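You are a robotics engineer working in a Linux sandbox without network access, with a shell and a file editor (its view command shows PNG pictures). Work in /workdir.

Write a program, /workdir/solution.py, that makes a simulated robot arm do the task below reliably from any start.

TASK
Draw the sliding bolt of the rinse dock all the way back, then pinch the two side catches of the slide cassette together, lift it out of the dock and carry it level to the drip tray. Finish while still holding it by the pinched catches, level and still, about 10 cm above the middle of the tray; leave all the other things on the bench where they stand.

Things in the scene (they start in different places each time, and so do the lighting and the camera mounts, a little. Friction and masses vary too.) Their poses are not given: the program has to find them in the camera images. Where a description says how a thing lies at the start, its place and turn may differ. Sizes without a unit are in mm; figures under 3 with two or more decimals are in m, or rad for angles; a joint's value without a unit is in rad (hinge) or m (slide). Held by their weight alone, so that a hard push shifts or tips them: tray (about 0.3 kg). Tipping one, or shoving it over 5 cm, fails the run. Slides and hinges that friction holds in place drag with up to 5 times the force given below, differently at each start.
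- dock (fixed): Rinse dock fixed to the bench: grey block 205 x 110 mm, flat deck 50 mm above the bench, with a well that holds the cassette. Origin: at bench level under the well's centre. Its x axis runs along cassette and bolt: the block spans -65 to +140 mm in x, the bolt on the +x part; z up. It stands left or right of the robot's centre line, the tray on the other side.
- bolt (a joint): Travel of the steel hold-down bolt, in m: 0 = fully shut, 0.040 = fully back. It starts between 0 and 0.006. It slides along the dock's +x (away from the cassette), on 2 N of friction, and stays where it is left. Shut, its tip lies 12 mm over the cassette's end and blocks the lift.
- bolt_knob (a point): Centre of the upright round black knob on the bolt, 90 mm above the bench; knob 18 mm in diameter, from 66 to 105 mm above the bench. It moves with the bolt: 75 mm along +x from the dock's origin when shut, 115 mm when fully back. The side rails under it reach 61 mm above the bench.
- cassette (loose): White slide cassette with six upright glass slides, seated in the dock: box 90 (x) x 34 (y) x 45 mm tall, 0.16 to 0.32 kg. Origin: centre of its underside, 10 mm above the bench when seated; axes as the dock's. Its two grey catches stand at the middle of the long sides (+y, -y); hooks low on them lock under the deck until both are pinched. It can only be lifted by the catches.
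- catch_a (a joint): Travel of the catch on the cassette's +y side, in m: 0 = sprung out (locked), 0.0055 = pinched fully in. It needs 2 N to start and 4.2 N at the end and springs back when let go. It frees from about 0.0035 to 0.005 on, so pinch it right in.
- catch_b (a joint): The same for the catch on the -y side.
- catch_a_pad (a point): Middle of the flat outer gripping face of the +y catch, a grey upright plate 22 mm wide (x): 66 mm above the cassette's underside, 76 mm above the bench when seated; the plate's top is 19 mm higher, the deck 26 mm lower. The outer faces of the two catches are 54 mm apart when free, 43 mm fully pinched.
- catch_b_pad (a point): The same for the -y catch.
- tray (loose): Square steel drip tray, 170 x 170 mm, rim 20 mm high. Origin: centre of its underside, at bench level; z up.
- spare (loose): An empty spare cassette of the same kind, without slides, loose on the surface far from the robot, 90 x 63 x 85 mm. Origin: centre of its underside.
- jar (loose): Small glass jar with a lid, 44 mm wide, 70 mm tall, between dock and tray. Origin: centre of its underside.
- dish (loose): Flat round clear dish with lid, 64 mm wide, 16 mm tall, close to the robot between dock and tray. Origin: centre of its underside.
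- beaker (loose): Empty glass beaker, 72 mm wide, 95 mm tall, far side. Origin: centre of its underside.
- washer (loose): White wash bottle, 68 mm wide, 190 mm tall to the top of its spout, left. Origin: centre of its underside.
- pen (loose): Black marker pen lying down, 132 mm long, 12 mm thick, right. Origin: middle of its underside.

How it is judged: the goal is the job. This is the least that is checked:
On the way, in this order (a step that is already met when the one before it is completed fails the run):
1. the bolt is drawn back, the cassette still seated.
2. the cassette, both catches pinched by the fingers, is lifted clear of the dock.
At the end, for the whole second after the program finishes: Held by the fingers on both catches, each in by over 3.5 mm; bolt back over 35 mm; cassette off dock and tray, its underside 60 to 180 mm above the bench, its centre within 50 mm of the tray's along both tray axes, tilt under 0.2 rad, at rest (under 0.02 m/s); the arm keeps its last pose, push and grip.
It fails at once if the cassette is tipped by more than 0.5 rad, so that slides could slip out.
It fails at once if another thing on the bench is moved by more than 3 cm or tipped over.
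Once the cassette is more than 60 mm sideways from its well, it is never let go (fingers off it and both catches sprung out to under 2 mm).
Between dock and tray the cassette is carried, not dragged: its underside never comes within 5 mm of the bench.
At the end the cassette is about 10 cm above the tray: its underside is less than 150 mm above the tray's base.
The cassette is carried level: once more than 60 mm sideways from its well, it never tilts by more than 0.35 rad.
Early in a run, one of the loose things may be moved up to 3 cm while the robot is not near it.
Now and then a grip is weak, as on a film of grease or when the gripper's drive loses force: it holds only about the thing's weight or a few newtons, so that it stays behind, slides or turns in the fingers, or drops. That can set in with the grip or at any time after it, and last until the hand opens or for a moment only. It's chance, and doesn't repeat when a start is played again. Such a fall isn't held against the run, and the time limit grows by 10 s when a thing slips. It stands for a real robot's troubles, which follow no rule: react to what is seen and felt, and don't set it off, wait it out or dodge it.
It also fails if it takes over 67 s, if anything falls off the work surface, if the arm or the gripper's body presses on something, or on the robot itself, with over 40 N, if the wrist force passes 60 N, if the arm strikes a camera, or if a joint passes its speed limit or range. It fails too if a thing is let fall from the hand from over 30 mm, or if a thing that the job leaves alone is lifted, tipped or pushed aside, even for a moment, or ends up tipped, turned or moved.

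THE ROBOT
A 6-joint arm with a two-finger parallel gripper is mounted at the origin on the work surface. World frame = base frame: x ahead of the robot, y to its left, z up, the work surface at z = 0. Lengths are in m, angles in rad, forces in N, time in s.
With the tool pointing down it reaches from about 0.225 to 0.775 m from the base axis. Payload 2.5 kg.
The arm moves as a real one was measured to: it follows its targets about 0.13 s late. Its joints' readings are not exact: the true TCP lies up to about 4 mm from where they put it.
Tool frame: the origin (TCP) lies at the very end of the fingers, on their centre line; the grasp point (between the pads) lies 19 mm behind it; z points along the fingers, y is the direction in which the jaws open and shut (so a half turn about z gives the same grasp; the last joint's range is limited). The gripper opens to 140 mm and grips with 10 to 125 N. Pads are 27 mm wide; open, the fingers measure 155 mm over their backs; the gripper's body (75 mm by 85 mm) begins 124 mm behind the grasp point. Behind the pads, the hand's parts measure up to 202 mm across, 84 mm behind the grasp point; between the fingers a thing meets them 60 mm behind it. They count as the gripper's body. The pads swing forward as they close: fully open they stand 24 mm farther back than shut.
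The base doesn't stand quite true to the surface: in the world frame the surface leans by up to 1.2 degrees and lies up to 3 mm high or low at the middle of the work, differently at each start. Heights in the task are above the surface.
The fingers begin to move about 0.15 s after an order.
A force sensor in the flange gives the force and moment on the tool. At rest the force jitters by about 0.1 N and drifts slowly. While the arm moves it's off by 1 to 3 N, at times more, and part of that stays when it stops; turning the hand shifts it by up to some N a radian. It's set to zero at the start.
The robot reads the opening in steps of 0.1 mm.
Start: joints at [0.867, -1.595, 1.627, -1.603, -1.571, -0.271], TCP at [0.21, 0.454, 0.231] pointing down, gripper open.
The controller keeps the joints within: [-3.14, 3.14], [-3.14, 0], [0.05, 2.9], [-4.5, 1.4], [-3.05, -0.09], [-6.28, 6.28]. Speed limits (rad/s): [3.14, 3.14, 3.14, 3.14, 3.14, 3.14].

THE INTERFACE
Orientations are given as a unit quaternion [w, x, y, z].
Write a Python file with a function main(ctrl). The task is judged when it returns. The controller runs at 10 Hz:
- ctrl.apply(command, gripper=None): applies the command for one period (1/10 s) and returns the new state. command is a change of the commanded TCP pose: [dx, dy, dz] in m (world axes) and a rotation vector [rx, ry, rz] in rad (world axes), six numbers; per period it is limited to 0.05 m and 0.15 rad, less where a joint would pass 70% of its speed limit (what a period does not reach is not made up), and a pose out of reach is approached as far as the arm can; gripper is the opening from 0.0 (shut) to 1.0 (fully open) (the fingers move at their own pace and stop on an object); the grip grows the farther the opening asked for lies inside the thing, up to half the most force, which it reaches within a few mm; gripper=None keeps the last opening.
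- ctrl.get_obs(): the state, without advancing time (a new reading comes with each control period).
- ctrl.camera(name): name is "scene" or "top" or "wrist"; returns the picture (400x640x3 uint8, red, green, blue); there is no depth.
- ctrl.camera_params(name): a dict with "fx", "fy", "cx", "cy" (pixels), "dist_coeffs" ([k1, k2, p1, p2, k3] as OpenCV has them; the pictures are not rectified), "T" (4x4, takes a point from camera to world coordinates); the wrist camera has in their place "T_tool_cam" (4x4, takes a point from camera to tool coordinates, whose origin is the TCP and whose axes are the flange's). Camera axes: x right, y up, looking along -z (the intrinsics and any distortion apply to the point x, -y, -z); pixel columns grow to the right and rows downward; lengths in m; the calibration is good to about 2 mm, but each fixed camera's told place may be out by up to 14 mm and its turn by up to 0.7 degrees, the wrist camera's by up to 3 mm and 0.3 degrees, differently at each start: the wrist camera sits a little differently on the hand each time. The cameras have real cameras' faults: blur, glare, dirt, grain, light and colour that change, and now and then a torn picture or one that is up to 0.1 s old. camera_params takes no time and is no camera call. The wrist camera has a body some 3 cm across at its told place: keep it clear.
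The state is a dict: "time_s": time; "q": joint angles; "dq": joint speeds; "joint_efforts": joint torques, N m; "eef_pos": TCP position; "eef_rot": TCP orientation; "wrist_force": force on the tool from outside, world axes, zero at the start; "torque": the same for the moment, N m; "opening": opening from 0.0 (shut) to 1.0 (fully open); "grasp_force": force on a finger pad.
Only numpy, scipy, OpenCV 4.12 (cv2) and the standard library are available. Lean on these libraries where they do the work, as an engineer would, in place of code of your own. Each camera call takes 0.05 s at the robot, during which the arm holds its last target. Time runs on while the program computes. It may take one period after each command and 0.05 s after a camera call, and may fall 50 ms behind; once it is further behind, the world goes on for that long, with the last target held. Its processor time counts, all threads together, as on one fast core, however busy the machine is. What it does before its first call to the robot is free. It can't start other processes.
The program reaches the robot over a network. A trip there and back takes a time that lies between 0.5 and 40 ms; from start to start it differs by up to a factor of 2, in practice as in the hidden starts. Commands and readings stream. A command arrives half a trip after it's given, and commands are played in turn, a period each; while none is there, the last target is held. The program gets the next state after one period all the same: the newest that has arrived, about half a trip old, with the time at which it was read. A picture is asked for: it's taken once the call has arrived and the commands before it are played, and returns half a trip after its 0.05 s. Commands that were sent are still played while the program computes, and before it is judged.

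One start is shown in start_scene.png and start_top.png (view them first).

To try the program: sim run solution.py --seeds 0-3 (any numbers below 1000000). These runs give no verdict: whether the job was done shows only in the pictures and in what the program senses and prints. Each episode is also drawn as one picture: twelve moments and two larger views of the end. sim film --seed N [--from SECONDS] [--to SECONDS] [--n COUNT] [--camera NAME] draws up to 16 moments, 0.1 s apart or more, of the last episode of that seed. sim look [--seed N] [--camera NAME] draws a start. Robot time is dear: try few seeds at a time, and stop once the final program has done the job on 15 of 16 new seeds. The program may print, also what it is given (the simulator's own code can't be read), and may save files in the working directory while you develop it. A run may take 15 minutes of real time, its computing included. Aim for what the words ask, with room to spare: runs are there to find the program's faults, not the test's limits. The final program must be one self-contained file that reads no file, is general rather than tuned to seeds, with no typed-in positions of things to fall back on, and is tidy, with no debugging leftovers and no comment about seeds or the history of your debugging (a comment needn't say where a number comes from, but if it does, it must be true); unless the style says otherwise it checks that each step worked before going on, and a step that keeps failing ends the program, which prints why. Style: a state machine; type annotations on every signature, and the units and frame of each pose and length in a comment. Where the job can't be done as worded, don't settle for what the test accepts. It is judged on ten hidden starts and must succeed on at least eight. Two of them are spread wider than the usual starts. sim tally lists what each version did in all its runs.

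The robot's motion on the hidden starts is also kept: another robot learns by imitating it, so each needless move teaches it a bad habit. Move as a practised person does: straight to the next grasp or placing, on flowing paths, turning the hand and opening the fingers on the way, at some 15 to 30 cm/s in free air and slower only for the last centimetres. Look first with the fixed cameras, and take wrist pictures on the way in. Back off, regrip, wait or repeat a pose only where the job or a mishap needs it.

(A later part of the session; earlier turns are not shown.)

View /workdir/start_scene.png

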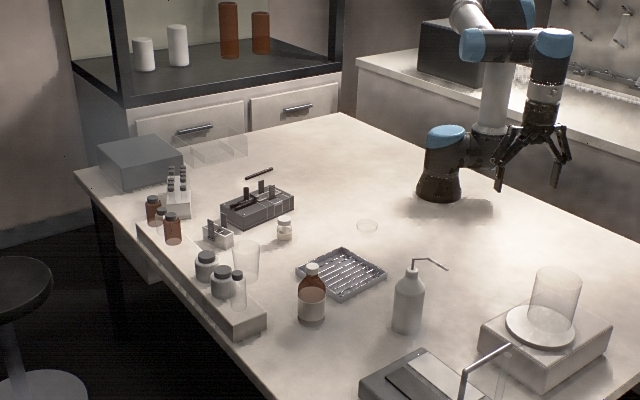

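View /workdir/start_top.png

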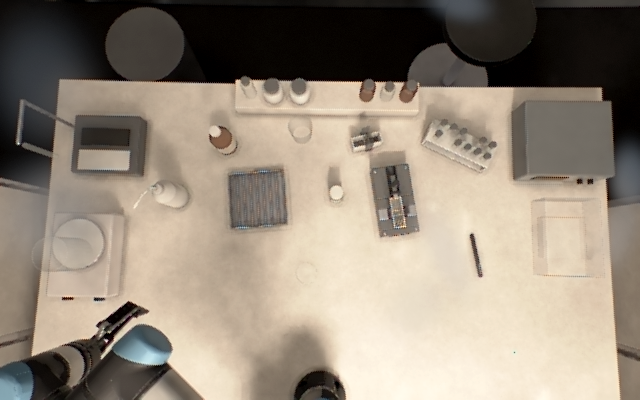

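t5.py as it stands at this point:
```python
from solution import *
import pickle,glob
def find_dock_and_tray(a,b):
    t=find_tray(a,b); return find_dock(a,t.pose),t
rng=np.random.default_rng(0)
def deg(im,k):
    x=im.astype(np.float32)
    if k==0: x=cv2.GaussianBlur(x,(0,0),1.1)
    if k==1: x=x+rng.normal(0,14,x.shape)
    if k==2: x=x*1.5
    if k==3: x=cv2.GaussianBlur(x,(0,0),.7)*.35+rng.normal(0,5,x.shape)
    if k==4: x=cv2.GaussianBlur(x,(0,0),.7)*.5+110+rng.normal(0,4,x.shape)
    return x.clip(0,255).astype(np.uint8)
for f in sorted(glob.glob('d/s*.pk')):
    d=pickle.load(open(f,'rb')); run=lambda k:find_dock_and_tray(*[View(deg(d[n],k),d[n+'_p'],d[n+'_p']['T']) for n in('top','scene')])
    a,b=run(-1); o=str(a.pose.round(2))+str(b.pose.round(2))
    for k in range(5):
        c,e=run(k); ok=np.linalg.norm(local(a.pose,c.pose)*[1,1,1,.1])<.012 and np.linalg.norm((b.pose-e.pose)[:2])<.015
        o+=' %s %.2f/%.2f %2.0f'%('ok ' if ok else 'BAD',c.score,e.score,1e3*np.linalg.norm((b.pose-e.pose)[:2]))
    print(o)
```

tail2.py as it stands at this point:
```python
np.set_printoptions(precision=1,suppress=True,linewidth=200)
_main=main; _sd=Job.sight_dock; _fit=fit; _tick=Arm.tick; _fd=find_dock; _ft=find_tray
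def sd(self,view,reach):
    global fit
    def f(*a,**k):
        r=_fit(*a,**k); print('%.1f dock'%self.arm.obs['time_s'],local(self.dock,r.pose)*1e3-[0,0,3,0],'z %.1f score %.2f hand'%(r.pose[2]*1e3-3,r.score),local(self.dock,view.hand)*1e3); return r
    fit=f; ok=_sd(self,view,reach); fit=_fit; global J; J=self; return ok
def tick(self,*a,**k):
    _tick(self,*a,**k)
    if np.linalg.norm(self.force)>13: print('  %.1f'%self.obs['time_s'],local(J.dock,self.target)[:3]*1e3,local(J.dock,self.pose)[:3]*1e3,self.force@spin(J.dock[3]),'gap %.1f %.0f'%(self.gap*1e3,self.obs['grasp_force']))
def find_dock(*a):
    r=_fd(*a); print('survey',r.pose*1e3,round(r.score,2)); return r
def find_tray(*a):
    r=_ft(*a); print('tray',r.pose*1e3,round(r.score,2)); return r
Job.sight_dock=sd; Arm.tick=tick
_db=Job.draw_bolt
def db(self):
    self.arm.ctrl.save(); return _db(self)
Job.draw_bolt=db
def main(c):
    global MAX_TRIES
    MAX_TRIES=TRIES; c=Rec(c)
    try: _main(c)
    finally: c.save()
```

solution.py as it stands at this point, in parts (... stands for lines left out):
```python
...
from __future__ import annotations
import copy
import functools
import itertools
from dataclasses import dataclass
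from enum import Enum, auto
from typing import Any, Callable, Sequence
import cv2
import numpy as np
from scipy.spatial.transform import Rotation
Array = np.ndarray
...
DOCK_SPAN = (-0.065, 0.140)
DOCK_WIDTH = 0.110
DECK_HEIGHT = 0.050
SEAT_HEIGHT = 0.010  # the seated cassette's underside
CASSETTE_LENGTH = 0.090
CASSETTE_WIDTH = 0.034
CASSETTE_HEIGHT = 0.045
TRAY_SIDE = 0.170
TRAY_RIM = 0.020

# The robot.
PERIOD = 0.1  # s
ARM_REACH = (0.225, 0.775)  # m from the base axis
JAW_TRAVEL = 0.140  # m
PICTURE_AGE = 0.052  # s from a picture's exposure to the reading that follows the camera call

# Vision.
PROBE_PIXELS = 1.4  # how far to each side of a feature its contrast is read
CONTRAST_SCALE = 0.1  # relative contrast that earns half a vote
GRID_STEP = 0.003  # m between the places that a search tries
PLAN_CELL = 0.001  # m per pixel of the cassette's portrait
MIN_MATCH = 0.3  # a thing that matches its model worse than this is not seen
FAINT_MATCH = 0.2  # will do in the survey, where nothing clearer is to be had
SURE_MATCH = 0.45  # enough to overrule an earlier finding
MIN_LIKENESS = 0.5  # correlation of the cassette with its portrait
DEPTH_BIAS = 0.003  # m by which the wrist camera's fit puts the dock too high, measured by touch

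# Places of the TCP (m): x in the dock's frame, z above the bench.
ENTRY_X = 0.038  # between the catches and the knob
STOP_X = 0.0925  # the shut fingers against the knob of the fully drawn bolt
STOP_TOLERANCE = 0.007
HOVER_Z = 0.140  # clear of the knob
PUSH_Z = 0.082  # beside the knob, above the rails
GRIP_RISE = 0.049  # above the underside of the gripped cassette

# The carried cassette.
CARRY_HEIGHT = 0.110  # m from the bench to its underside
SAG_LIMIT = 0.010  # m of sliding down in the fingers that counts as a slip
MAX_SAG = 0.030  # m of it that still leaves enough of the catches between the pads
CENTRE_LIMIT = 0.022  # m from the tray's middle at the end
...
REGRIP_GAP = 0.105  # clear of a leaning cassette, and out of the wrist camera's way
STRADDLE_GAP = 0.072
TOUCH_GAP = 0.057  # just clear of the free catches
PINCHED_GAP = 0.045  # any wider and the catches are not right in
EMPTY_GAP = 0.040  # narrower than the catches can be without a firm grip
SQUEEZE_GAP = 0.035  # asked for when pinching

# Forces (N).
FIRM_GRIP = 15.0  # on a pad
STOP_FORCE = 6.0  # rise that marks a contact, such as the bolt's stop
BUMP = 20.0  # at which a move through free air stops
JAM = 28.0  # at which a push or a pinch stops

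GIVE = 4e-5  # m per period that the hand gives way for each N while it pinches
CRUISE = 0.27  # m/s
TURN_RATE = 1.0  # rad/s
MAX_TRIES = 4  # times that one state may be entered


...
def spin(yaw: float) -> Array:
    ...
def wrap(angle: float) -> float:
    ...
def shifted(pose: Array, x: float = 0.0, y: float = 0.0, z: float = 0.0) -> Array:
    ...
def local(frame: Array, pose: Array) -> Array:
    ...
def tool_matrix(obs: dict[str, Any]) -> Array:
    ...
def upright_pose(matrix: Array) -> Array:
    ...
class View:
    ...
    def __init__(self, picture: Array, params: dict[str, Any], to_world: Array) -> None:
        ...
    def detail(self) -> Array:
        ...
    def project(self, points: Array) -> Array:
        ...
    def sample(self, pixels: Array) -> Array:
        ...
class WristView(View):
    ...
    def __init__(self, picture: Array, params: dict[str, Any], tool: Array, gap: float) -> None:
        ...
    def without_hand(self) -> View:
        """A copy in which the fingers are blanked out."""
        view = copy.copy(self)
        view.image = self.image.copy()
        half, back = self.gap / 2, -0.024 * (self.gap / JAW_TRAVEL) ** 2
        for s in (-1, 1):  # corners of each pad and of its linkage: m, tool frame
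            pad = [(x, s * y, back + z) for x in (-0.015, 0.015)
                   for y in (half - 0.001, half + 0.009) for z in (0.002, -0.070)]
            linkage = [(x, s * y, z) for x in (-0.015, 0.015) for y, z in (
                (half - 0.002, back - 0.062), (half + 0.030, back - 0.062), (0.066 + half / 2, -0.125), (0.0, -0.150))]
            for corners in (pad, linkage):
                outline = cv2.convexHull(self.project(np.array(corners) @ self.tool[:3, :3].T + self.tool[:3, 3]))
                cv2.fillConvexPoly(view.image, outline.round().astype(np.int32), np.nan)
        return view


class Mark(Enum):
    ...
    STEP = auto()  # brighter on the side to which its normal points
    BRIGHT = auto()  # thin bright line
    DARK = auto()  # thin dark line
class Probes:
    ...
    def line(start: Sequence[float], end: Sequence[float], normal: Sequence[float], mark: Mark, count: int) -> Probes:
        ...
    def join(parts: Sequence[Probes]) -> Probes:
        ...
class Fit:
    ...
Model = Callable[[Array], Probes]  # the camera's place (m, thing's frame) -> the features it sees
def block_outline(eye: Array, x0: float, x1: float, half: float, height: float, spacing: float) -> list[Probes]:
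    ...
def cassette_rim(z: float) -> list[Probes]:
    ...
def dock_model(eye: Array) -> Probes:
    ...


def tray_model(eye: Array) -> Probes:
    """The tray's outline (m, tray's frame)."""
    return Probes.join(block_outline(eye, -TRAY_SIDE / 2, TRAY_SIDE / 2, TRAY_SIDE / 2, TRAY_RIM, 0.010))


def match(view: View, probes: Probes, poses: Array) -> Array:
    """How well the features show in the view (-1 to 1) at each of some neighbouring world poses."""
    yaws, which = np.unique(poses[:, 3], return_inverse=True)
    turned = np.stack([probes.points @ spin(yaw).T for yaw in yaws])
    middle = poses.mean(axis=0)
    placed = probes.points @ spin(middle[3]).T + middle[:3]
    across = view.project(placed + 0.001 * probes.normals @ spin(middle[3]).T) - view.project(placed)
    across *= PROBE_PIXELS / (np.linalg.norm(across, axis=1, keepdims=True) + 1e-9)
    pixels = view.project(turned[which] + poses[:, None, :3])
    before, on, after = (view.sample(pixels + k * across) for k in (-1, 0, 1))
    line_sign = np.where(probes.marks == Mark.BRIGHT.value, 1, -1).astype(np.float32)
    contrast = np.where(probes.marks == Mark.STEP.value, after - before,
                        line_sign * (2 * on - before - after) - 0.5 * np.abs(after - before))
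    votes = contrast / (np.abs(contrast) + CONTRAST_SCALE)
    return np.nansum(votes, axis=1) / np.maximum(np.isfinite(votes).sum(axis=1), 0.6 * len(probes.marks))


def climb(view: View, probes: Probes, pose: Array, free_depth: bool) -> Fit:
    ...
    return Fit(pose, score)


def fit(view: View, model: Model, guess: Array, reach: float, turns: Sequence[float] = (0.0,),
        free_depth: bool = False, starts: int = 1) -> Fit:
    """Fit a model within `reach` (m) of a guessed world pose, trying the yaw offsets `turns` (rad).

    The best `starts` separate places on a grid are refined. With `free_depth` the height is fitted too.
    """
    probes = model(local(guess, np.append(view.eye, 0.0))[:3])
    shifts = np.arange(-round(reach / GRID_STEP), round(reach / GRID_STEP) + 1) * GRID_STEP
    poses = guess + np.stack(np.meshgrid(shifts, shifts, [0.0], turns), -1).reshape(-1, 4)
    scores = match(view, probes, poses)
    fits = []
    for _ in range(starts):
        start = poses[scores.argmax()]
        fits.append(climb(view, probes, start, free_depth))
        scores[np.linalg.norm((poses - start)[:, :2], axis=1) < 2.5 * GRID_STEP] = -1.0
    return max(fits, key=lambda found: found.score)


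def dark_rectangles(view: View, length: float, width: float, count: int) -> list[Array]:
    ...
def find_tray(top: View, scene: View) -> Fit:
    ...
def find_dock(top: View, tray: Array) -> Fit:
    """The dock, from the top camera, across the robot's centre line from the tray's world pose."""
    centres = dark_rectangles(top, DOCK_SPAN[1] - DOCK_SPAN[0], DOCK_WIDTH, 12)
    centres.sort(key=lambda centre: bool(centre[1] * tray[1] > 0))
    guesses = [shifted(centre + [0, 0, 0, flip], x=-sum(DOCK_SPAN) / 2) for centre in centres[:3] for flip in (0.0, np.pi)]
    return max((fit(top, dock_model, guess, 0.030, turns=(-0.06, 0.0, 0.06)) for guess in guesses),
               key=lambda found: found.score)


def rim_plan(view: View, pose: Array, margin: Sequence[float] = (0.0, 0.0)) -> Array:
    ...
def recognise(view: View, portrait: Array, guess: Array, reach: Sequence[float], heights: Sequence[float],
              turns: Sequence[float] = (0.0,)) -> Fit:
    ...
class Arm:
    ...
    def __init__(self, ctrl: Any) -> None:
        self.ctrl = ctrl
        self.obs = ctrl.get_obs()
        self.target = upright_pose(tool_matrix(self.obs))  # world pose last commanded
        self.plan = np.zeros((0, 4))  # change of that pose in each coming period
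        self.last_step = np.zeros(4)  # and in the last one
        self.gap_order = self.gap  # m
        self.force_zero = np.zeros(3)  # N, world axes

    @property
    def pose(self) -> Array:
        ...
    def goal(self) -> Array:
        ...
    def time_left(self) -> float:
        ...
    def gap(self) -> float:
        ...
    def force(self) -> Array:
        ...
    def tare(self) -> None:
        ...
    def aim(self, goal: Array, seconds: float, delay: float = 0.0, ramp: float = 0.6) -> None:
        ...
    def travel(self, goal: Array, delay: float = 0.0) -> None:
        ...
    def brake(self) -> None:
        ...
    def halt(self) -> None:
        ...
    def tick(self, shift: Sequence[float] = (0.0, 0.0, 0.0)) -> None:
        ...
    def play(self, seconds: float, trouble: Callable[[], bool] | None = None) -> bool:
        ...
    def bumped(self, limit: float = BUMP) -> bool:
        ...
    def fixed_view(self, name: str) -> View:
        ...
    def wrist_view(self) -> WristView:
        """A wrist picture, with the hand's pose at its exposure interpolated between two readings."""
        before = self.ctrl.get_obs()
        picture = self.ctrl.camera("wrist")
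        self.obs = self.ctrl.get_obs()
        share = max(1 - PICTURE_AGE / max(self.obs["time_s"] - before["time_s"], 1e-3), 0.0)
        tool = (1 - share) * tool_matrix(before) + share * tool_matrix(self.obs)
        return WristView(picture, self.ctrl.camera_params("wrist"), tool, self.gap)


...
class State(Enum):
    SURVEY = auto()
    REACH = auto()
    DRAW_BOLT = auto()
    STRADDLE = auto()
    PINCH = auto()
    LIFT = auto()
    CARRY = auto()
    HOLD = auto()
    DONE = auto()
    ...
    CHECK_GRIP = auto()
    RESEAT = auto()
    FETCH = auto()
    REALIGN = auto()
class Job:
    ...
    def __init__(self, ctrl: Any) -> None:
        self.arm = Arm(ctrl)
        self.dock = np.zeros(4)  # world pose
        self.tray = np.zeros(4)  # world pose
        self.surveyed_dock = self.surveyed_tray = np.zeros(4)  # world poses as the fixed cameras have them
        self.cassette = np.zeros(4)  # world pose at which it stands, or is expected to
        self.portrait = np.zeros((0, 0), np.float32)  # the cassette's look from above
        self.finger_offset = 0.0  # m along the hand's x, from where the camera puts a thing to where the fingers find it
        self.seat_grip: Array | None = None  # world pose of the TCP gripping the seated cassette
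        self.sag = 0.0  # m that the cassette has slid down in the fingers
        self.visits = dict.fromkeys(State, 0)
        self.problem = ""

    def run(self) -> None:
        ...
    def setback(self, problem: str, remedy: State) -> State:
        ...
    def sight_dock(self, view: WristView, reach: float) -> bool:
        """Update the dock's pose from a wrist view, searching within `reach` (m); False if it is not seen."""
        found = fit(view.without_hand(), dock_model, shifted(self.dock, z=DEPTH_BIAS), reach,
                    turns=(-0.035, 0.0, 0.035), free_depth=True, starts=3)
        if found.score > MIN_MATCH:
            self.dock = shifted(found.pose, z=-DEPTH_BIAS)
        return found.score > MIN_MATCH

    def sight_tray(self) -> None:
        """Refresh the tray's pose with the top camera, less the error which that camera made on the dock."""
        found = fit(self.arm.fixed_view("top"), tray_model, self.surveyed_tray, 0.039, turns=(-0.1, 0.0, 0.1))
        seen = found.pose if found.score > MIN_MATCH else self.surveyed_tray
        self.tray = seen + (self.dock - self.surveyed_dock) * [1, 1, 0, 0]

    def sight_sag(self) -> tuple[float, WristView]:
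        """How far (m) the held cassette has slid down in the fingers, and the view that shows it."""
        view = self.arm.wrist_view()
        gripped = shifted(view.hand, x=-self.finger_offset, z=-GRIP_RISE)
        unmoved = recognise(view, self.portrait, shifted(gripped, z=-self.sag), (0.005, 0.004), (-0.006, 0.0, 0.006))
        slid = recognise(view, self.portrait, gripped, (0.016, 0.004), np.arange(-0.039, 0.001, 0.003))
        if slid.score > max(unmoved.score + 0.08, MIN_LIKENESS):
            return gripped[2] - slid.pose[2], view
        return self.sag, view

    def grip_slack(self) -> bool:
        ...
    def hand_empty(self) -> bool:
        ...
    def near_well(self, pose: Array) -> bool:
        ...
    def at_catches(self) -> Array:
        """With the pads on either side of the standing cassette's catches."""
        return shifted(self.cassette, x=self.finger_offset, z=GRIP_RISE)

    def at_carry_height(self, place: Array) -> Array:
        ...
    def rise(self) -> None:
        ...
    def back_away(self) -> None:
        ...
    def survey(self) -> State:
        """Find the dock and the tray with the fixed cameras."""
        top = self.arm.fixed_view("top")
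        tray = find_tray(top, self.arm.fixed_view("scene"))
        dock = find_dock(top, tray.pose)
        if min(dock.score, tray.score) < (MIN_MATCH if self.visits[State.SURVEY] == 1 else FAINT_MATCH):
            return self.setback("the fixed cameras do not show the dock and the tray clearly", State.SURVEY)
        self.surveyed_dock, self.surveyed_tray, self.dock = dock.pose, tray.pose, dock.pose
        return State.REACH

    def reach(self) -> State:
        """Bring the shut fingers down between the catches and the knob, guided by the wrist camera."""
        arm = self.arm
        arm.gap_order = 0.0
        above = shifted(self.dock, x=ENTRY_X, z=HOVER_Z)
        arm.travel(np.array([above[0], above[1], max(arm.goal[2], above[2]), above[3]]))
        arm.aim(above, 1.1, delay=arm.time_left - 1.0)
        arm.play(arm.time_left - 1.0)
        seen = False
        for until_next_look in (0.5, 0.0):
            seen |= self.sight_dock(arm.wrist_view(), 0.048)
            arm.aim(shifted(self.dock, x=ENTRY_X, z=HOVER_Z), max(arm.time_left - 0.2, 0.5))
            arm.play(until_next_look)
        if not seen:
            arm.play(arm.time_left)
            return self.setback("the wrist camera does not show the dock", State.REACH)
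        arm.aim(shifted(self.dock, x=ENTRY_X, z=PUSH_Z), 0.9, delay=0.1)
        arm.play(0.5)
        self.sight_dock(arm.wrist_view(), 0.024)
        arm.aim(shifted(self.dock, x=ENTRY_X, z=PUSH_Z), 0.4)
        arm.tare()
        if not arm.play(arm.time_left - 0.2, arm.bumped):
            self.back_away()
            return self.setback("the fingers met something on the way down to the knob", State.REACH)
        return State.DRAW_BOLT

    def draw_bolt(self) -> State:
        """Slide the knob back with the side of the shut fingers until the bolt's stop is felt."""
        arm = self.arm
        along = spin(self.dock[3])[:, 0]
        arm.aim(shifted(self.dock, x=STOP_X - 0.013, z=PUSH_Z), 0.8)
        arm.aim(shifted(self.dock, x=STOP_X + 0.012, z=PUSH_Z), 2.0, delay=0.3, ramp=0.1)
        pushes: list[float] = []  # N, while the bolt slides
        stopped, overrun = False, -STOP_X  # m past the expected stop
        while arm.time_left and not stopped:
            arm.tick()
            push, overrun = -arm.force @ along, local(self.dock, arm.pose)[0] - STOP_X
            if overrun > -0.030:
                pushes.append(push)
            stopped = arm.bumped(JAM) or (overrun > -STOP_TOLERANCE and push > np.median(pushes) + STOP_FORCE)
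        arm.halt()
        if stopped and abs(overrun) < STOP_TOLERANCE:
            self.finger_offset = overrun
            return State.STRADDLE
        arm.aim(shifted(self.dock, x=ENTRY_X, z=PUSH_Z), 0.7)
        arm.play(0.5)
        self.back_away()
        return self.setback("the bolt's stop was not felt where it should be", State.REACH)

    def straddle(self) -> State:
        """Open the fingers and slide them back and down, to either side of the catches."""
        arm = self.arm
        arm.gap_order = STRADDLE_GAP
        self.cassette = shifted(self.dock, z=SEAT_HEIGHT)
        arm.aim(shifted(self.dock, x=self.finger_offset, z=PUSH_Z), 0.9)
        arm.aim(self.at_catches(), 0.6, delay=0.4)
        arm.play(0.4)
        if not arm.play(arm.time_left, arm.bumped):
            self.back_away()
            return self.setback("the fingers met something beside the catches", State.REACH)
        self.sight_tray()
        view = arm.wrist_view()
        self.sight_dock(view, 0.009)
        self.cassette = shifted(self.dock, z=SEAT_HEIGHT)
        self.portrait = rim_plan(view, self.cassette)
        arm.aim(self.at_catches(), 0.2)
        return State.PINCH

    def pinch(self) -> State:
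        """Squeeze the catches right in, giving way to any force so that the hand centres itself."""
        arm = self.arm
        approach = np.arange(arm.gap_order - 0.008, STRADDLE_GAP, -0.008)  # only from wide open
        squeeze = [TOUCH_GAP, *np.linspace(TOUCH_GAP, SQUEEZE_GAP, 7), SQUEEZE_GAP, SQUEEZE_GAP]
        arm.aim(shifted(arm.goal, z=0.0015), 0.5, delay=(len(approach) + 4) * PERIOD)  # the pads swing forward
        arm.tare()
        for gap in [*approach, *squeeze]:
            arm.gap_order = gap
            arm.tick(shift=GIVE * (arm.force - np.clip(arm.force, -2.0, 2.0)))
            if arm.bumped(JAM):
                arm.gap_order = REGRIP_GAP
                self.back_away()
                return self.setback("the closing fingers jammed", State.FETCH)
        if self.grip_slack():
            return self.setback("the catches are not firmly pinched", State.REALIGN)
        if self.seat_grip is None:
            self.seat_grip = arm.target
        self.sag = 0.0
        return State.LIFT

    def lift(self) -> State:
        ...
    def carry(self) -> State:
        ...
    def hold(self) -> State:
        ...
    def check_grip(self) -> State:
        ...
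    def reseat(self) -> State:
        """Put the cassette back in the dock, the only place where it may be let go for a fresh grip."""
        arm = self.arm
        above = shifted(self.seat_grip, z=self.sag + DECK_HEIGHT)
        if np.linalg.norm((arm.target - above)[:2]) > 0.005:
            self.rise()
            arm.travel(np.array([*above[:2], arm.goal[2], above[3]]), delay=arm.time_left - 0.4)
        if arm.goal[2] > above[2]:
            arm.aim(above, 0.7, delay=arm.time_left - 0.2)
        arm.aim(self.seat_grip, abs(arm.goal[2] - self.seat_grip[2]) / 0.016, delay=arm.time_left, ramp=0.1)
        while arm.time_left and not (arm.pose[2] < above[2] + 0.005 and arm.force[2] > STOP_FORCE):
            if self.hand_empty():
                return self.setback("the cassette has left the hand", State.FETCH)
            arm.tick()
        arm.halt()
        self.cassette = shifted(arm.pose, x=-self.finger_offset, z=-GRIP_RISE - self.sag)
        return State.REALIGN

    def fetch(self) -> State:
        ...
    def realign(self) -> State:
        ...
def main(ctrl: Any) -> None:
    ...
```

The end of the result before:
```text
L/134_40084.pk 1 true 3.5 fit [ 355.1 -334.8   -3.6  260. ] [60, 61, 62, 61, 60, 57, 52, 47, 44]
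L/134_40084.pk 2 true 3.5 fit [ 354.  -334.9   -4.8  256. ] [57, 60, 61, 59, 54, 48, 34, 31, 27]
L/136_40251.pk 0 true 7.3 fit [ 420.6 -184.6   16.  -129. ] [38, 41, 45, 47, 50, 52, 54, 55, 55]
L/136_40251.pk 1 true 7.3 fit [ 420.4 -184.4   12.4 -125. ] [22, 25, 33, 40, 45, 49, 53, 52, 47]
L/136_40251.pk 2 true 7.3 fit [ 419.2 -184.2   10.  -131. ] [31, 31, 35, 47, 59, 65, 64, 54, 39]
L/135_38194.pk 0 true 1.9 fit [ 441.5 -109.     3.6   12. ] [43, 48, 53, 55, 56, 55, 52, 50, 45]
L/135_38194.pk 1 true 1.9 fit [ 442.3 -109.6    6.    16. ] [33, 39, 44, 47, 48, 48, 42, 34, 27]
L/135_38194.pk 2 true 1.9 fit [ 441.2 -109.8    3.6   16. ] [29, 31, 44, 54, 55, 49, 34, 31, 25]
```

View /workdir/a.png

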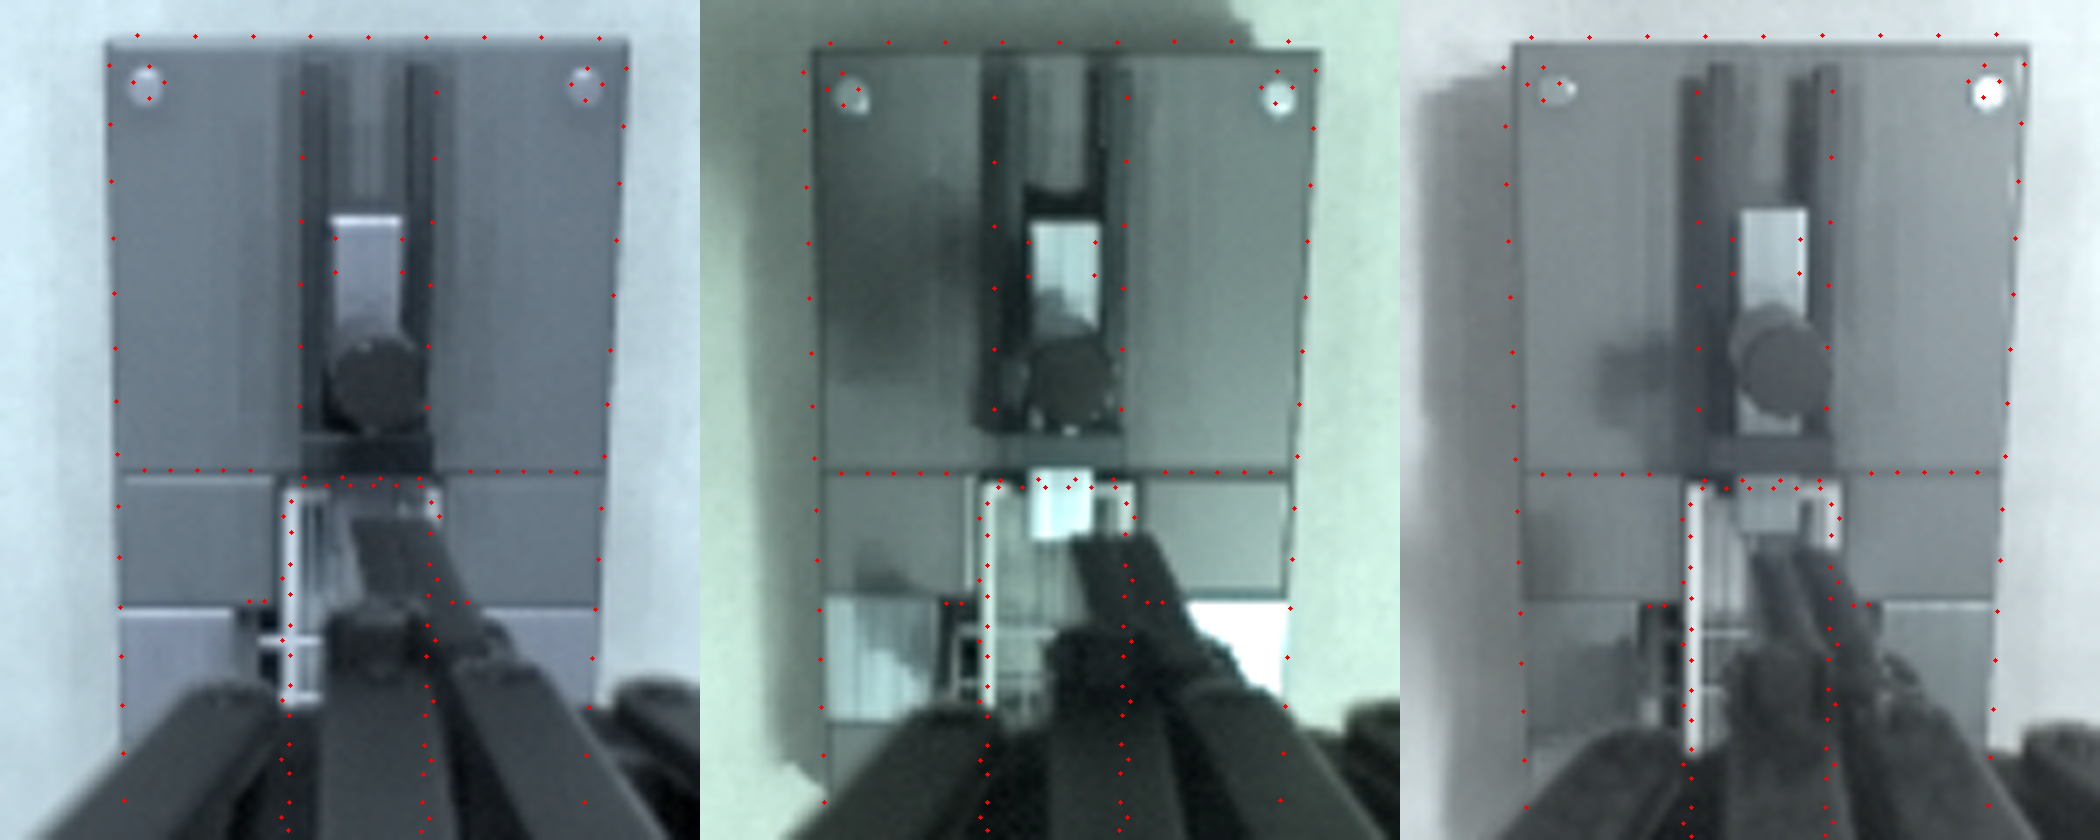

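```bash
cd /workdir; python3 - <<'E'
s=open('solution.py').read()
def rep(a,b):
    global s
    assert a in s,a
    s=s.replace(a,b)
def sub(a,b,new):
    global s
    i=s.index(a); j=s.index(b,i); s=s[:i]+new+s[j:]
rep("DEPTH_BIAS = 0.003  # m by which the wrist camera's fit puts the dock too high, measured by touch\n","")
rep("JAW_TRAVEL = 0.140  # m\n","JAW_TRAVEL = 0.140  # m\nPAD_SWING = 0.024  # m that the open pads stand behind the TCP\n")
rep("-0.024 * (self.gap","-PAD_SWING * (self.gap")
rep("STOP_X = 0.0925 ","STOP_X = 0.093 ")
rep("PUSH_Z = 0.082  # beside the knob, above the rails","PUSH_Z = 0.090  # about midway between the bridge over the bolt and the knob's top")
rep("GRIP_RISE = 0.049","GRIP_RISE = 0.050")
rep("JAM = 28.0  # at which a push or a pinch stops\n","BOLT_JAM = 28.0  # at which the push on the knob stops\nPINCH_JAM = 38.0  # at which the fingers open again\n")
rep("arm.bumped(JAM) or","arm.bumped(BOLT_JAM) or"); rep("arm.bumped(JAM)","arm.bumped(PINCH_JAM)")
rep("def match(",'''def fingertip_model(eye: Array) -> Probes:
    """The dark tips of the fully open fingers (m, in the frame of the TCP's pose, z up)."""
    x, inner, outer, z = 0.0125, JAW_TRAVEL / 2, JAW_TRAVEL / 2 + 0.0075, PAD_SWING
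    return Probes.join([line for s in (-1, 1) for line in (
        Probes.line((-x, s * inner, z), (x, s * inner, z), (0, -s, 0), Mark.STEP, 12),
        Probes.line((x, s * inner, z), (x, s * outer, z), (1, 0, 0), Mark.STEP, 6),
        Probes.line((x, s * outer, z), (x, s * outer, z + 0.035), (0, s, 0), Mark.STEP, 6),
        Probes.line((-x, s * inner, z), (-x, s * inner, z + 0.025), (-1, 0, 0), Mark.STEP, 6))])


def match(''')
rep('''        self.force_zero = np.zeros(3)  # N, world axes
''','''        self.force_zero = np.zeros(3)  # N, world axes
        self.wrist_params = copy.deepcopy(ctrl.camera_params("wrist"))
''')
rep('''self.ctrl.camera_params("wrist"), tool, self.gap)
''','''self.wrist_params, tool, self.gap)

    def calibrate_wrist(self) -> None:
        """Correct the wrist camera's told place so that the open fingertips are seen where they are."""
        view = self.wrist_view()
        tips = fit(view, fingertip_model, view.hand, 0.009, free_depth=True, starts=3)
        if tips.score > SURE_MATCH:
            self.wrist_params["T_tool_cam"][:3, 3] -= (tips.pose - view.hand)[:3] @ view.tool[:3, :3]
''')
rep('''with the fixed cameras."""
        top =''','''with the fixed cameras, and check the wrist camera's mounting."""
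        self.arm.calibrate_wrist()
        top =''')
sub("        found = fit(view.without_hand(), dock_model","    def sight_tray",'''        found = fit(view.without_hand(), dock_model, self.dock, reach, turns=(-0.035, 0.0, 0.035), free_depth=True, starts=3)
        if found.score > MIN_MATCH:
            self.dock = found.pose
            self.dock_heights.append(found.pose[2])
        return found.score > MIN_MATCH

''')
rep('''        self.tray = np.zeros(4)  # world pose
''','''        self.dock_heights: list[float] = []  # m, world z of the bench under the dock in each wrist picture
        self.tray = np.zeros(4)  # world pose
''')
rep('''        self.sight_dock(arm.wrist_view(), 0.024)
''','''        self.sight_dock(arm.wrist_view(), 0.024)
        self.dock[2] = np.median(self.dock_heights)  # a picture taken on the way down may be late
''')
sub("        self.finger_offset = 0.0","        self.seat_grip:","")
rep("            self.finger_offset = overrun\n","")
for a in ("x=-self.finger_offset, ","x=self.finger_offset, "): rep(a,"")
rep("x=STOP_X - 0.013","x=STOP_X - 0.010"); rep("x=STOP_X + 0.012","x=STOP_X + 0.010")
rep("arm.aim(self.at_catches(), 0.6, delay=0.4)","arm.aim(shifted(self.at_catches(), z=0.005), 0.6, delay=0.4)  # the rest once the height is sure")
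rep("arm.aim(self.at_catches(), 0.2)","arm.aim(self.at_catches(), 0.3)")
rep("squeeze = [TOUCH_GAP, *np","squeeze = [TOUCH_GAP, TOUCH_GAP, *np")
rep("z=0.0015), 0.5, delay=(len(approach) + 4)","z=0.002), 0.5, delay=(len(approach) + 5)")
rep("self.dock = dock.pose, tray.pose, dock.pose","self.dock = dock.pose, tray.pose, dock.pose.copy()")
open('solution.py','w').write(s)
t=open('tail2.py').read().replace("-[0,0,3,0]","").replace("*1e3-3","*1e3").replace("self.force)>13","self.force)>19")
t=t.replace("def main(c):","""_p=Job.pinch
def pinch(self):
    r=_p(self); print('pinched',local(self.at_catches(),self.arm.target)*1e3,self.arm.force@spin(self.dock[3])); return r
Job.pinch=pinch
_st=Job.straddle
def st(self):
    print('stop at',local(self.dock,self.arm.pose)*1e3); return _st(self)
Job.straddle=st
def main(c):""").replace("Job.draw_bolt=db\n","")
open('tail2.py','w').write(t)
E
grep -n finger_offset solution.py; (cat solution.py rec.py tail2.py; echo TRIES=2) > dev.py; for s in 109-109 111-112 115-115; do sim run dev.py --seeds $s | grep -v 'drawn\|saved'; done
```

```text
seed 109: ran (13.24 s, 0.32 s of it while the program computed)
  peaks (forces smoothed over 0.04 s; joint_speed as a share of its limit): {'wrist_N': 19.7, 'joint_speed': 0.25}
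  printed:
    tray [376.  280.4   0.   -5.5] 0.74
    survey [ 410.7 -201.2    0.  -132.7] 0.5
    2.9 dock [ 4.1 24.6  8.4 -8. ] z 8.4 score 0.60 hand [-54.2 178.7 231.2 363.6]
    3.5 dock [-0.   2.1  9.6  7. ] z 18.0 score 0.51 hand [  2.4  49.9 193.2 135. ]
    4.1 dock [ 1.2 -4.6 -7.2 11. ] z 10.8 score 0.55 hand [ 37.4   0.6 131.4   1.2]
    stop at [91.7 -0.3 90.1 -0.2]
      5.9 [90.4 -0.3 90.1] [91.9 -0.3 90. ] [-17.2   1.8  11.5] gap 0.0 9
    6.9 dock [-0.5 -0.2 -3.6 -8. ] z 7.2 score 0.65 hand [ 0.4  0.  66.2 -0. ]
    pinched [-0.1  0.1  3.5  0. ] [-1.2 -0.8 -3.4]
    11.9 s: done; holding the cassette 10 mm from the tray's middle, jaws at 36.5 mm and 41 N.
1 run
seed 111: ran (12.36 s, 0.39 s of it while the program computed)
  peaks (forces smoothed over 0.04 s; joint_speed as a share of its limit): {'wrist_N': 32.03, 'joint_speed': 0.19}
  printed:
    tray [ 576.6 -317.6    0.   192. ] 0.77
    survey [405.4 197.6   0.  122.2] 0.55
    1.5 dock [ 0.4 20.8  2.4 12. ] z 2.4 score 0.57 hand [-81.3 166.1 231.1 605.5]
    2.1 dock [  0.1  -3.7  -4.8 -12. ] z -2.4 score 0.49 hand [ -3.5  47.5 195.4 206.7]
    2.8 dock [ 0.6  0.6  7.2 15. ] z 4.8 score 0.56 hand [ 37.2   1.7 134.    6.4]
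      4.7 [96.1 -0.  90. ] [92.8 -0.2 89.8] [-22.3  -2.3  15.3] gap 0.0 11
    stop at [92.8 -0.2 89.8  0.2]
      4.8 [91.5 -0.2 89.8] [93.  -0.2 89.8] [-27.3  -2.4  19.1] gap 0.0 14
    5.8 dock [-0.5 -0.3  0.  -4. ] z 2.4 score 0.74 hand [ 0.3  0.  66.1  0.1]
    pinched [-0.   0.   3.3  0. ] [ 0.4 -0.2 -2.2]
    11.0 s: done; holding the cassette 9 mm from the tray's middle, jaws at 36.5 mm and 41 N.
seed 112: ran (9.94 s, 0.57 s of it while the program computed)
  peaks (forces smoothed over 0.04 s; joint_speed as a share of its limit): {'wrist_N': 3.07, 'joint_speed': 0.4}
  printed:
    tray [ 451.2 -183.4    0.   -87.3] 0.74
    survey [ 436.   294.2    0.  2755.1] 0.28
    0.1 s: the fixed cameras do not show the dock and the tray clearly; next: SURVEY.
    tray [ 454.2 -184.     0.   -37.1] 0.74
    survey [ 436.   294.2    0.  2755.1] 0.29
    2.3 dock [-35.7   6.8 -24.    3. ] z -24.0 score 0.11 hand [ 143.   -28.5  231.  -732.6]
    2.9 dock [-13.8  27.1 -40.8  37. ] z -40.8 score 0.19 hand [  74.9  -10.3  196.7 -258.2]
    3.5 s: the wrist camera does not show the dock; next: REACH.
    3.6 dock [-4.5  8.6 -8.4 19. ] z -8.4 score 0.30 hand [ 38.2   0.  140.8  -1.4]
    4.2 dock [0.7 0.  3.6 4. ] z -4.8 score 0.30 hand [ 40.4  -5.1 144.5 -10.2]
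    4.8 dock [0.2 0.4 1.2 0. ] z -7.2 score 0.28 hand [ 37.9  -0.1 129.7  -0.1]
    8.6 s: the bolt's stop was not felt where it should be; next: REACH.
    Giving up after 2 tries at REACH: the bolt's stop was not felt where it should be.
2 run
seed 115: ran (14.49 s, 0.32 s of it while the program computed)
  peaks (forces smoothed over 0.04 s; joint_speed as a share of its limit): {'wrist_N': 20.61, 'joint_speed': 0.3}
  printed:
    tray [604.  321.8   0.  -69.5] 0.74
    survey [ 342.6 -333.1    0.   257.8] 0.59
    3.1 dock [ 9.8 -4.1 -1.2 12. ] z -1.2 score 0.59 hand [ 47.5 204.6 231.3 226.3]
    3.8 dock [ -0.6  -1.4  -1.2 -19. ] z -2.4 score 0.64 hand [ 37.1  71.2 196.6  70.2]
    4.4 dock [-1.5  2.   0.   3. ] z -2.4 score 0.61 hand [ 38.1   1.6 133.4   4.7]
    stop at [93.   0.1 89.8 -0.7]
      6.4 [91.7  0.1 89.8] [93.1  0.1 89.7] [-19.1   4.    9.2] gap 0.0 9
    7.4 dock [ 0.  -0.5  6.   4. ] z 3.6 score 0.72 hand [ 0.4  0.  66.2 -0.3]
    pinched [ 0.  -0.   2.9  0. ] [ 0.  -0.8 -2.5]
    13.2 s: done; holding the cassette 6 mm from the tray's middle, jaws at 36.5 mm and 41 N.
1 run
```

```bash
cd /workdir; cat > t9.py <<'E'
from solution import *
import pickle,glob
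np.set_printoptions(precision=3,suppress=True,linewidth=200)
for f in sorted(glob.glob('L/1[34]*')):
    d=pickle.load(open(f,'rb')); tops=[p[1] for p in d['pics'] if p[0]=='top']
    if len(tops)<2 or len([p for p in d['pics'] if p[0]=='scene'])<2: continue
    print(f); top=View(tops[0],d['par']['top'],d['par']['top']['T'])
    for c in [c for c in dark_rectangles(top,.205,.11,12) if c[1]>0][:4]:
        print('c',c)
        for flip in (0,np.pi):
            g=shifted(c+[0,0,0,flip],x=-.0375); print('   ',fit(top,dock_model,g,.03,(-.06,0,.06)),fit(top,dock_model,g,.045,np.arange(-.15,.16,.05),starts=3))
    cv2.imwrite('a.png',cv2.resize(tops[0][170:290,170:290,::-1],None,fx=7,fy=7,interpolation=cv2.INTER_CUBIC))
E
python3 t9.py
```

View /workdir/a.png

```text
L/138_38055.pk
c [ 0.456  0.272  0.    -0.576]
    Fit(pose=array([ 0.424,  0.298,  0.   , -0.504]), score=0.1772044293292157) Fit(pose=array([ 0.436,  0.294,  0.   , -0.378]), score=0.43529015082817574)
    Fit(pose=array([0.476, 0.244, 0.   , 2.614]), score=0.19258440934218368) Fit(pose=array([0.476, 0.244, 0.   , 2.616]), score=0.1920877555748085)
c [ 0.416  0.276  0.    -0.367]
    Fit(pose=array([ 0.411,  0.275,  0.   , -0.335]), score=0.20174134242070185) Fit(pose=array([ 0.424,  0.3  ,  0.   , -0.405]), score=0.2638417776528891)
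    Fit(pose=array([0.436, 0.294, 0.   , 2.755]), score=0.28016741864092937) Fit(pose=array([0.436, 0.294, 0.   , 2.759]), score=0.279988870992289)
c [ 0.468  0.312  0.    -0.157]
    Fit(pose=array([ 0.437,  0.301,  0.   , -0.201]), score=0.14488911319088627) Fit(pose=array([ 0.436,  0.294,  0.   , -0.375]), score=0.434877618566736)
    Fit(pose=array([0.484, 0.282, 0.   , 2.969]), score=0.1443644684630555) Fit(pose=array([0.491, 0.261, 0.   , 2.835]), score=0.1699249961159446)
c [ 0.428  0.316  0.    -0.087]
    Fit(pose=array([ 0.421,  0.293,  0.   , -0.135]), score=0.1387752557729746) Fit(pose=array([ 0.35 ,  0.294,  0.   , -0.237]), score=0.1554956188449612)
    Fit(pose=array([0.435, 0.29 , 0.   , 3.006]), score=0.19281628844025847) Fit(pose=array([0.435, 0.29 , 0.   , 3.008]), score=0.19290599575290432)
```

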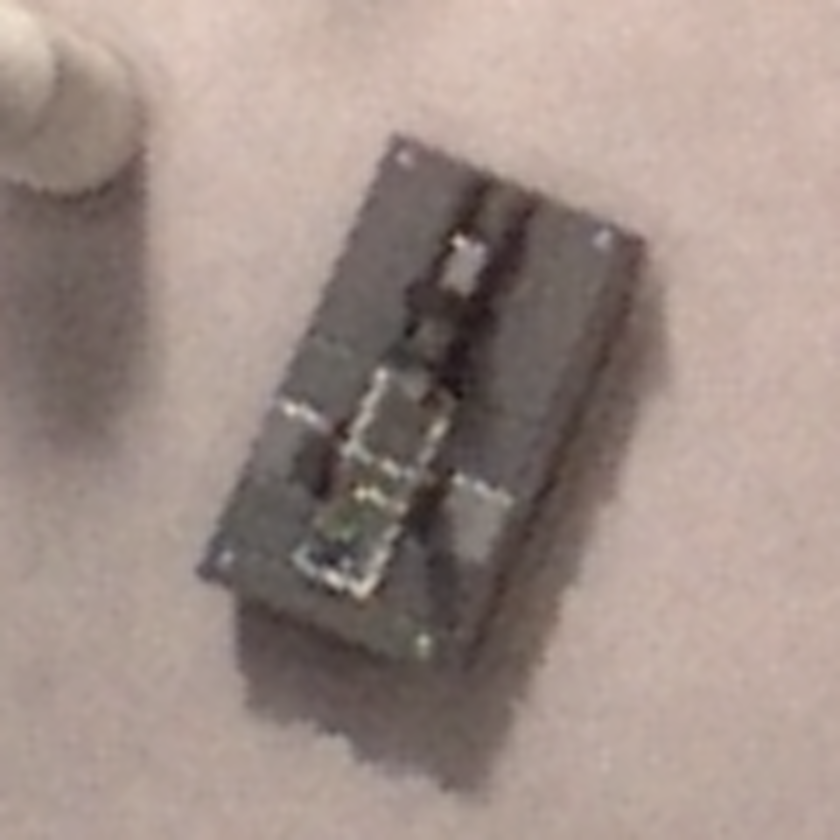

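```bash
cd /workdir; python3 - <<'E'
s=open('solution.py').read()
def rep(a,b):
    global s
    assert a in s,a
    s=s.replace(a,b)
rep('''    return max((fit(top, dock_model, guess, 0.030, turns=(-0.06, 0.0, 0.06)) for guess in guesses),
               key=lambda found: found.score)''','''    turns = np.arange(-0.28, 0.29, 0.07)  # a shadow can skew the dark rectangle this far
    return max((fit(top, dock_model, guess, 0.040, turns, starts=2, step=0.004) for guess in guesses),
               key=lambda found: found.score)''')
rep("starts: int = 1) -> Fit:","starts: int = 1, step: float = 0.003) -> Fit:")
rep("    The best `starts` separate places on a grid are refined. With `free_depth` the height is fitted too.","    The best `starts` separate places on a grid of `step` (m) are refined; with `free_depth`, in height too.")
rep("GRID_STEP = 0.003  # m between the places that a search tries\n",""); s=s.replace("GRID_STEP","step")
rep("MIN_MATCH = 0.3 ","MIN_MATCH = 0.35 ")
open('solution.py','w').write(s)
E
cat > t5.py <<'E'
from solution import *
import pickle,glob,time
np.set_printoptions(suppress=True)
rng=np.random.default_rng(0)
def deg(im,k):
    x=im.astype(np.float32)
    if k==0: x=cv2.GaussianBlur(x,(0,0),1.1)
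    if k==1: x=x+rng.normal(0,14,x.shape)
    if k==2: x=x*1.25
    if k==3: x=cv2.GaussianBlur(x,(0,0),.7)*.35+rng.normal(0,5,x.shape)
    if k==4: x=cv2.GaussianBlur(x,(0,0),.7)*.5+110+rng.normal(0,4,x.shape)
    return x.clip(0,255).astype(np.uint8)
D={}
for f in sorted(glob.glob('d/s*.pk')):
    d=pickle.load(open(f,'rb')); D[d['top_p']['T'][0,3]]=(d['top'],d['top_p'],d['scene'],d['scene_p'])
for f in glob.glob('L/*'):
    d=pickle.load(open(f,'rb')); g=lambda n:[p[1] for p in d['pics'] if p[0]==n][0]; D.setdefault(d['par']['top']['T'][0,3],(g('top'),d['par']['top'],g('scene'),d['par']['scene']))
for ti,tp,si,sp in D.values():
    t0=time.process_time(); top=View(ti,tp,tp['T']); tr=find_tray(top,View(si,sp,sp['T'])); a=find_dock(top,tr.pose); o='%s %.2f t=%.2f'%(a.pose.round(2),a.score,time.process_time()-t0)
    # cast hard synthetic shadows of the dock in six directions, then the plain degradations
    cor=np.array([[x,y,0] for x in DOCK_SPAN for y in(-.055,.055)])@spin(a.pose[3]).T+a.pose[:3]
    def mask(P): m=np.zeros(ti.shape[:2],np.uint8); cv2.fillConvexPoly(m,cv2.convexHull(top.project(P)).round().astype(np.int32),1); return m>0
    ims=[]
    for ang in np.arange(6)+.3:
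        m=mask(np.vstack([cor,cor+.06*np.array([np.cos(ang),np.sin(ang),0])]))&~mask(np.vstack([cor,cor+[0,0,.05]])); ims.append((ti*(1-.5*cv2.GaussianBlur(m.astype(np.float32),(0,0),.8))[...,None]).astype(np.uint8))
    for im in ims+[deg(ti,k) for k in range(5)]:
        c=find_dock(View(im,tp,tp['T']),tr.pose); o+=' %s%.2f'%('' if np.linalg.norm(local(a.pose,c.pose)*[1,1,1,.1])<.012 else 'BAD',c.score)
    print(o)
E
OMP_NUM_THREADS=1 python3 t5.py
```

```text
[ 0.5   0.25  0.   -0.4 ] 0.42 t=0.36 0.25 0.26 BAD0.19 0.31 0.37 0.33 0.29 0.40 0.42 0.35 0.23
[ 0.47 -0.24  0.    0.06] 0.47 t=0.31 0.29 0.29 0.31 0.45 0.38 0.36 0.34 0.45 0.47 0.38 0.27
[ 0.56 -0.19  0.    0.36] 0.47 t=0.33 0.41 0.29 0.28 0.28 0.30 0.33 0.32 0.43 0.48 0.38 0.25
[ 0.53  0.28  0.   -0.34] 0.51 t=0.33 0.38 0.44 0.41 0.35 0.39 0.34 0.36 0.52 0.52 0.42 0.28
[ 0.6   0.21  0.   -0.34] 0.51 t=0.31 0.37 0.38 0.35 0.42 0.47 0.46 0.38 0.50 0.51 0.44 0.30
[ 0.56 -0.23  0.   -0.18] 0.55 t=0.34 0.37 0.40 0.36 0.41 0.40 0.40 0.42 0.54 0.56 0.49 0.35
[0.5  0.29 0.   0.23] 0.54 t=0.32 0.49 0.42 0.42 0.47 0.33 0.37 0.40 0.53 0.54 0.45 0.29
[ 0.45 -0.21  0.   -0.21] 0.57 t=0.32 0.43 0.44 BAD0.28 0.46 0.46 0.49 0.42 0.56 0.57 0.48 0.34
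[ 0.6   0.1   0.   -0.09] 0.56 t=0.33 BAD0.28 0.48 0.41 0.37 BAD0.25 BAD0.26 0.39 0.55 0.56 0.47 0.32
[ 0.33  0.28  0.   -0.37] 0.46 t=0.32 0.27 0.33 0.29 0.29 0.33 0.26 0.29 0.44 0.37 0.38 0.27
[ 0.56 -0.08  0.    0.21] 0.44 t=0.32 0.28 BAD0.23 0.24 0.33 0.29 BAD0.23 0.32 0.43 0.32 0.38 0.27
[ 0.61  0.24  0.   -0.29] 0.51 t=0.33 0.34 0.38 0.33 0.34 0.36 0.37 0.37 0.49 0.51 0.43 0.29
[ 0.42 -0.11  0.    0.01] 0.50 t=0.33 0.38 0.40 0.40 0.45 BAD0.31 0.33 0.33 0.49 0.50 0.41 0.28
[ 0.41 -0.2   0.   -0.13] 0.50 t=0.33 0.43 0.45 0.38 0.36 0.31 0.35 0.35 0.49 0.46 0.43 0.31
[ 0.34 -0.33  0.    0.25] 0.58 t=0.34 0.53 0.42 0.43 0.51 0.46 0.47 0.44 0.57 0.58 0.53 0.34
[0.41 0.2  0.   0.12] 0.56 t=0.33 0.51 0.43 0.41 0.49 0.35 0.38 0.41 0.52 0.56 0.49 0.31
[ 0.44  0.29  0.   -0.38] 0.44 t=0.34 0.28 0.33 0.32 0.38 0.38 0.34 0.31 0.43 0.44 0.37 0.26
```

```bash
cd /workdir; sed -i "s/else 'BAD',c.score)/else 'BAD(true %.2f off %s cand %s)'%(fit(View(im,tp,tp['T']),dock_model,a.pose,.003).score,(local(a.pose,c.pose)*1e3).round(),[(local(shifted(a.pose,x=.0375),q)*1e3).round()[[0,1,3]].tolist() for q in dark_rectangles(View(im,tp,tp['T']),.205,.11,12) if q[1]*tr.pose[1]<0][:5]),c.score)/; s/ims+\[deg(ti,k) for k in range(5)\]/ims/" t5.py; OMP_NUM_THREADS=1 python3 t5.py | grep -o 'BAD([^)]*)[0-9.]*'
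```

```text
BAD(true 0.24 off [  26.   21.    0. -248.] cand [[35.0, -17.0, -38.0], [-50.0, 30.0, 101.0], [-53.0, -15.0, -178.0], [34.0, 26.0, 32.0], [-109.0, -26.0, 1498.0]])0.19
BAD(true 0.40 off [    0.    -1.     0. -3137.] cand [[-50.0, 42.0, -12.0], [154.0, 197.0, 2362.0], [-50.0, -15.0, -291.0], [-10.0, -27.0, -12.0], [-7.0, 35.0, -82.0]])0.28
BAD(true 0.43 off [ 12.  -0.   0. -20.] cand [[46.0, 23.0, 4.0], [95.0, 12.0, 4.0], [79.0, -34.0, 1540.0], [34.0, -22.0, -66.0], [-5.0, 11.0, 4.0]])0.28
BAD(true 0.38 off [13.  1.  0.  1.] cand [[-18.0, -63.0, 74.0], [67.0, -31.0, 842.0], [51.0, 12.0, -205.0], [12.0, 4.0, 4.0], [96.0, -0.0, 4.0]])0.25
BAD(true 0.40 off [ 30. -42.   0.   8.] cand [[28.0, -43.0, 4.0], [77.0, -46.0, 1540.0], [51.0, 12.0, -205.0], [6.0, 24.0, 213.0], [96.0, -0.0, 4.0]])0.26
BAD(true 0.27 off [ -6. -29.   0.  54.] cand [[3.0, -45.0, 54.0], [21.0, 57.0, 54.0], [110.0, -43.0, -225.0], [71.0, 6.0, 1730.0], [11.0, -6.0, -16.0]])0.23
BAD(true 0.33 off [ -8. -29.   0.  30.] cand [[7.0, -46.0, 54.0], [107.0, -55.0, -225.0], [69.0, -2.0, 1590.0], [153.0, -52.0, -16.0], [3.0, 12.0, 124.0]])0.23
BAD(true 0.34 off [-14.  29.   0. -62.] cand [[-4.0, 33.0, -24.0], [-17.0, -47.0, 46.0], [-81.0, -14.0, 1582.0], [63.0, -15.0, 1303.0], [11.0, -11.0, 1722.0]])0.31
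```

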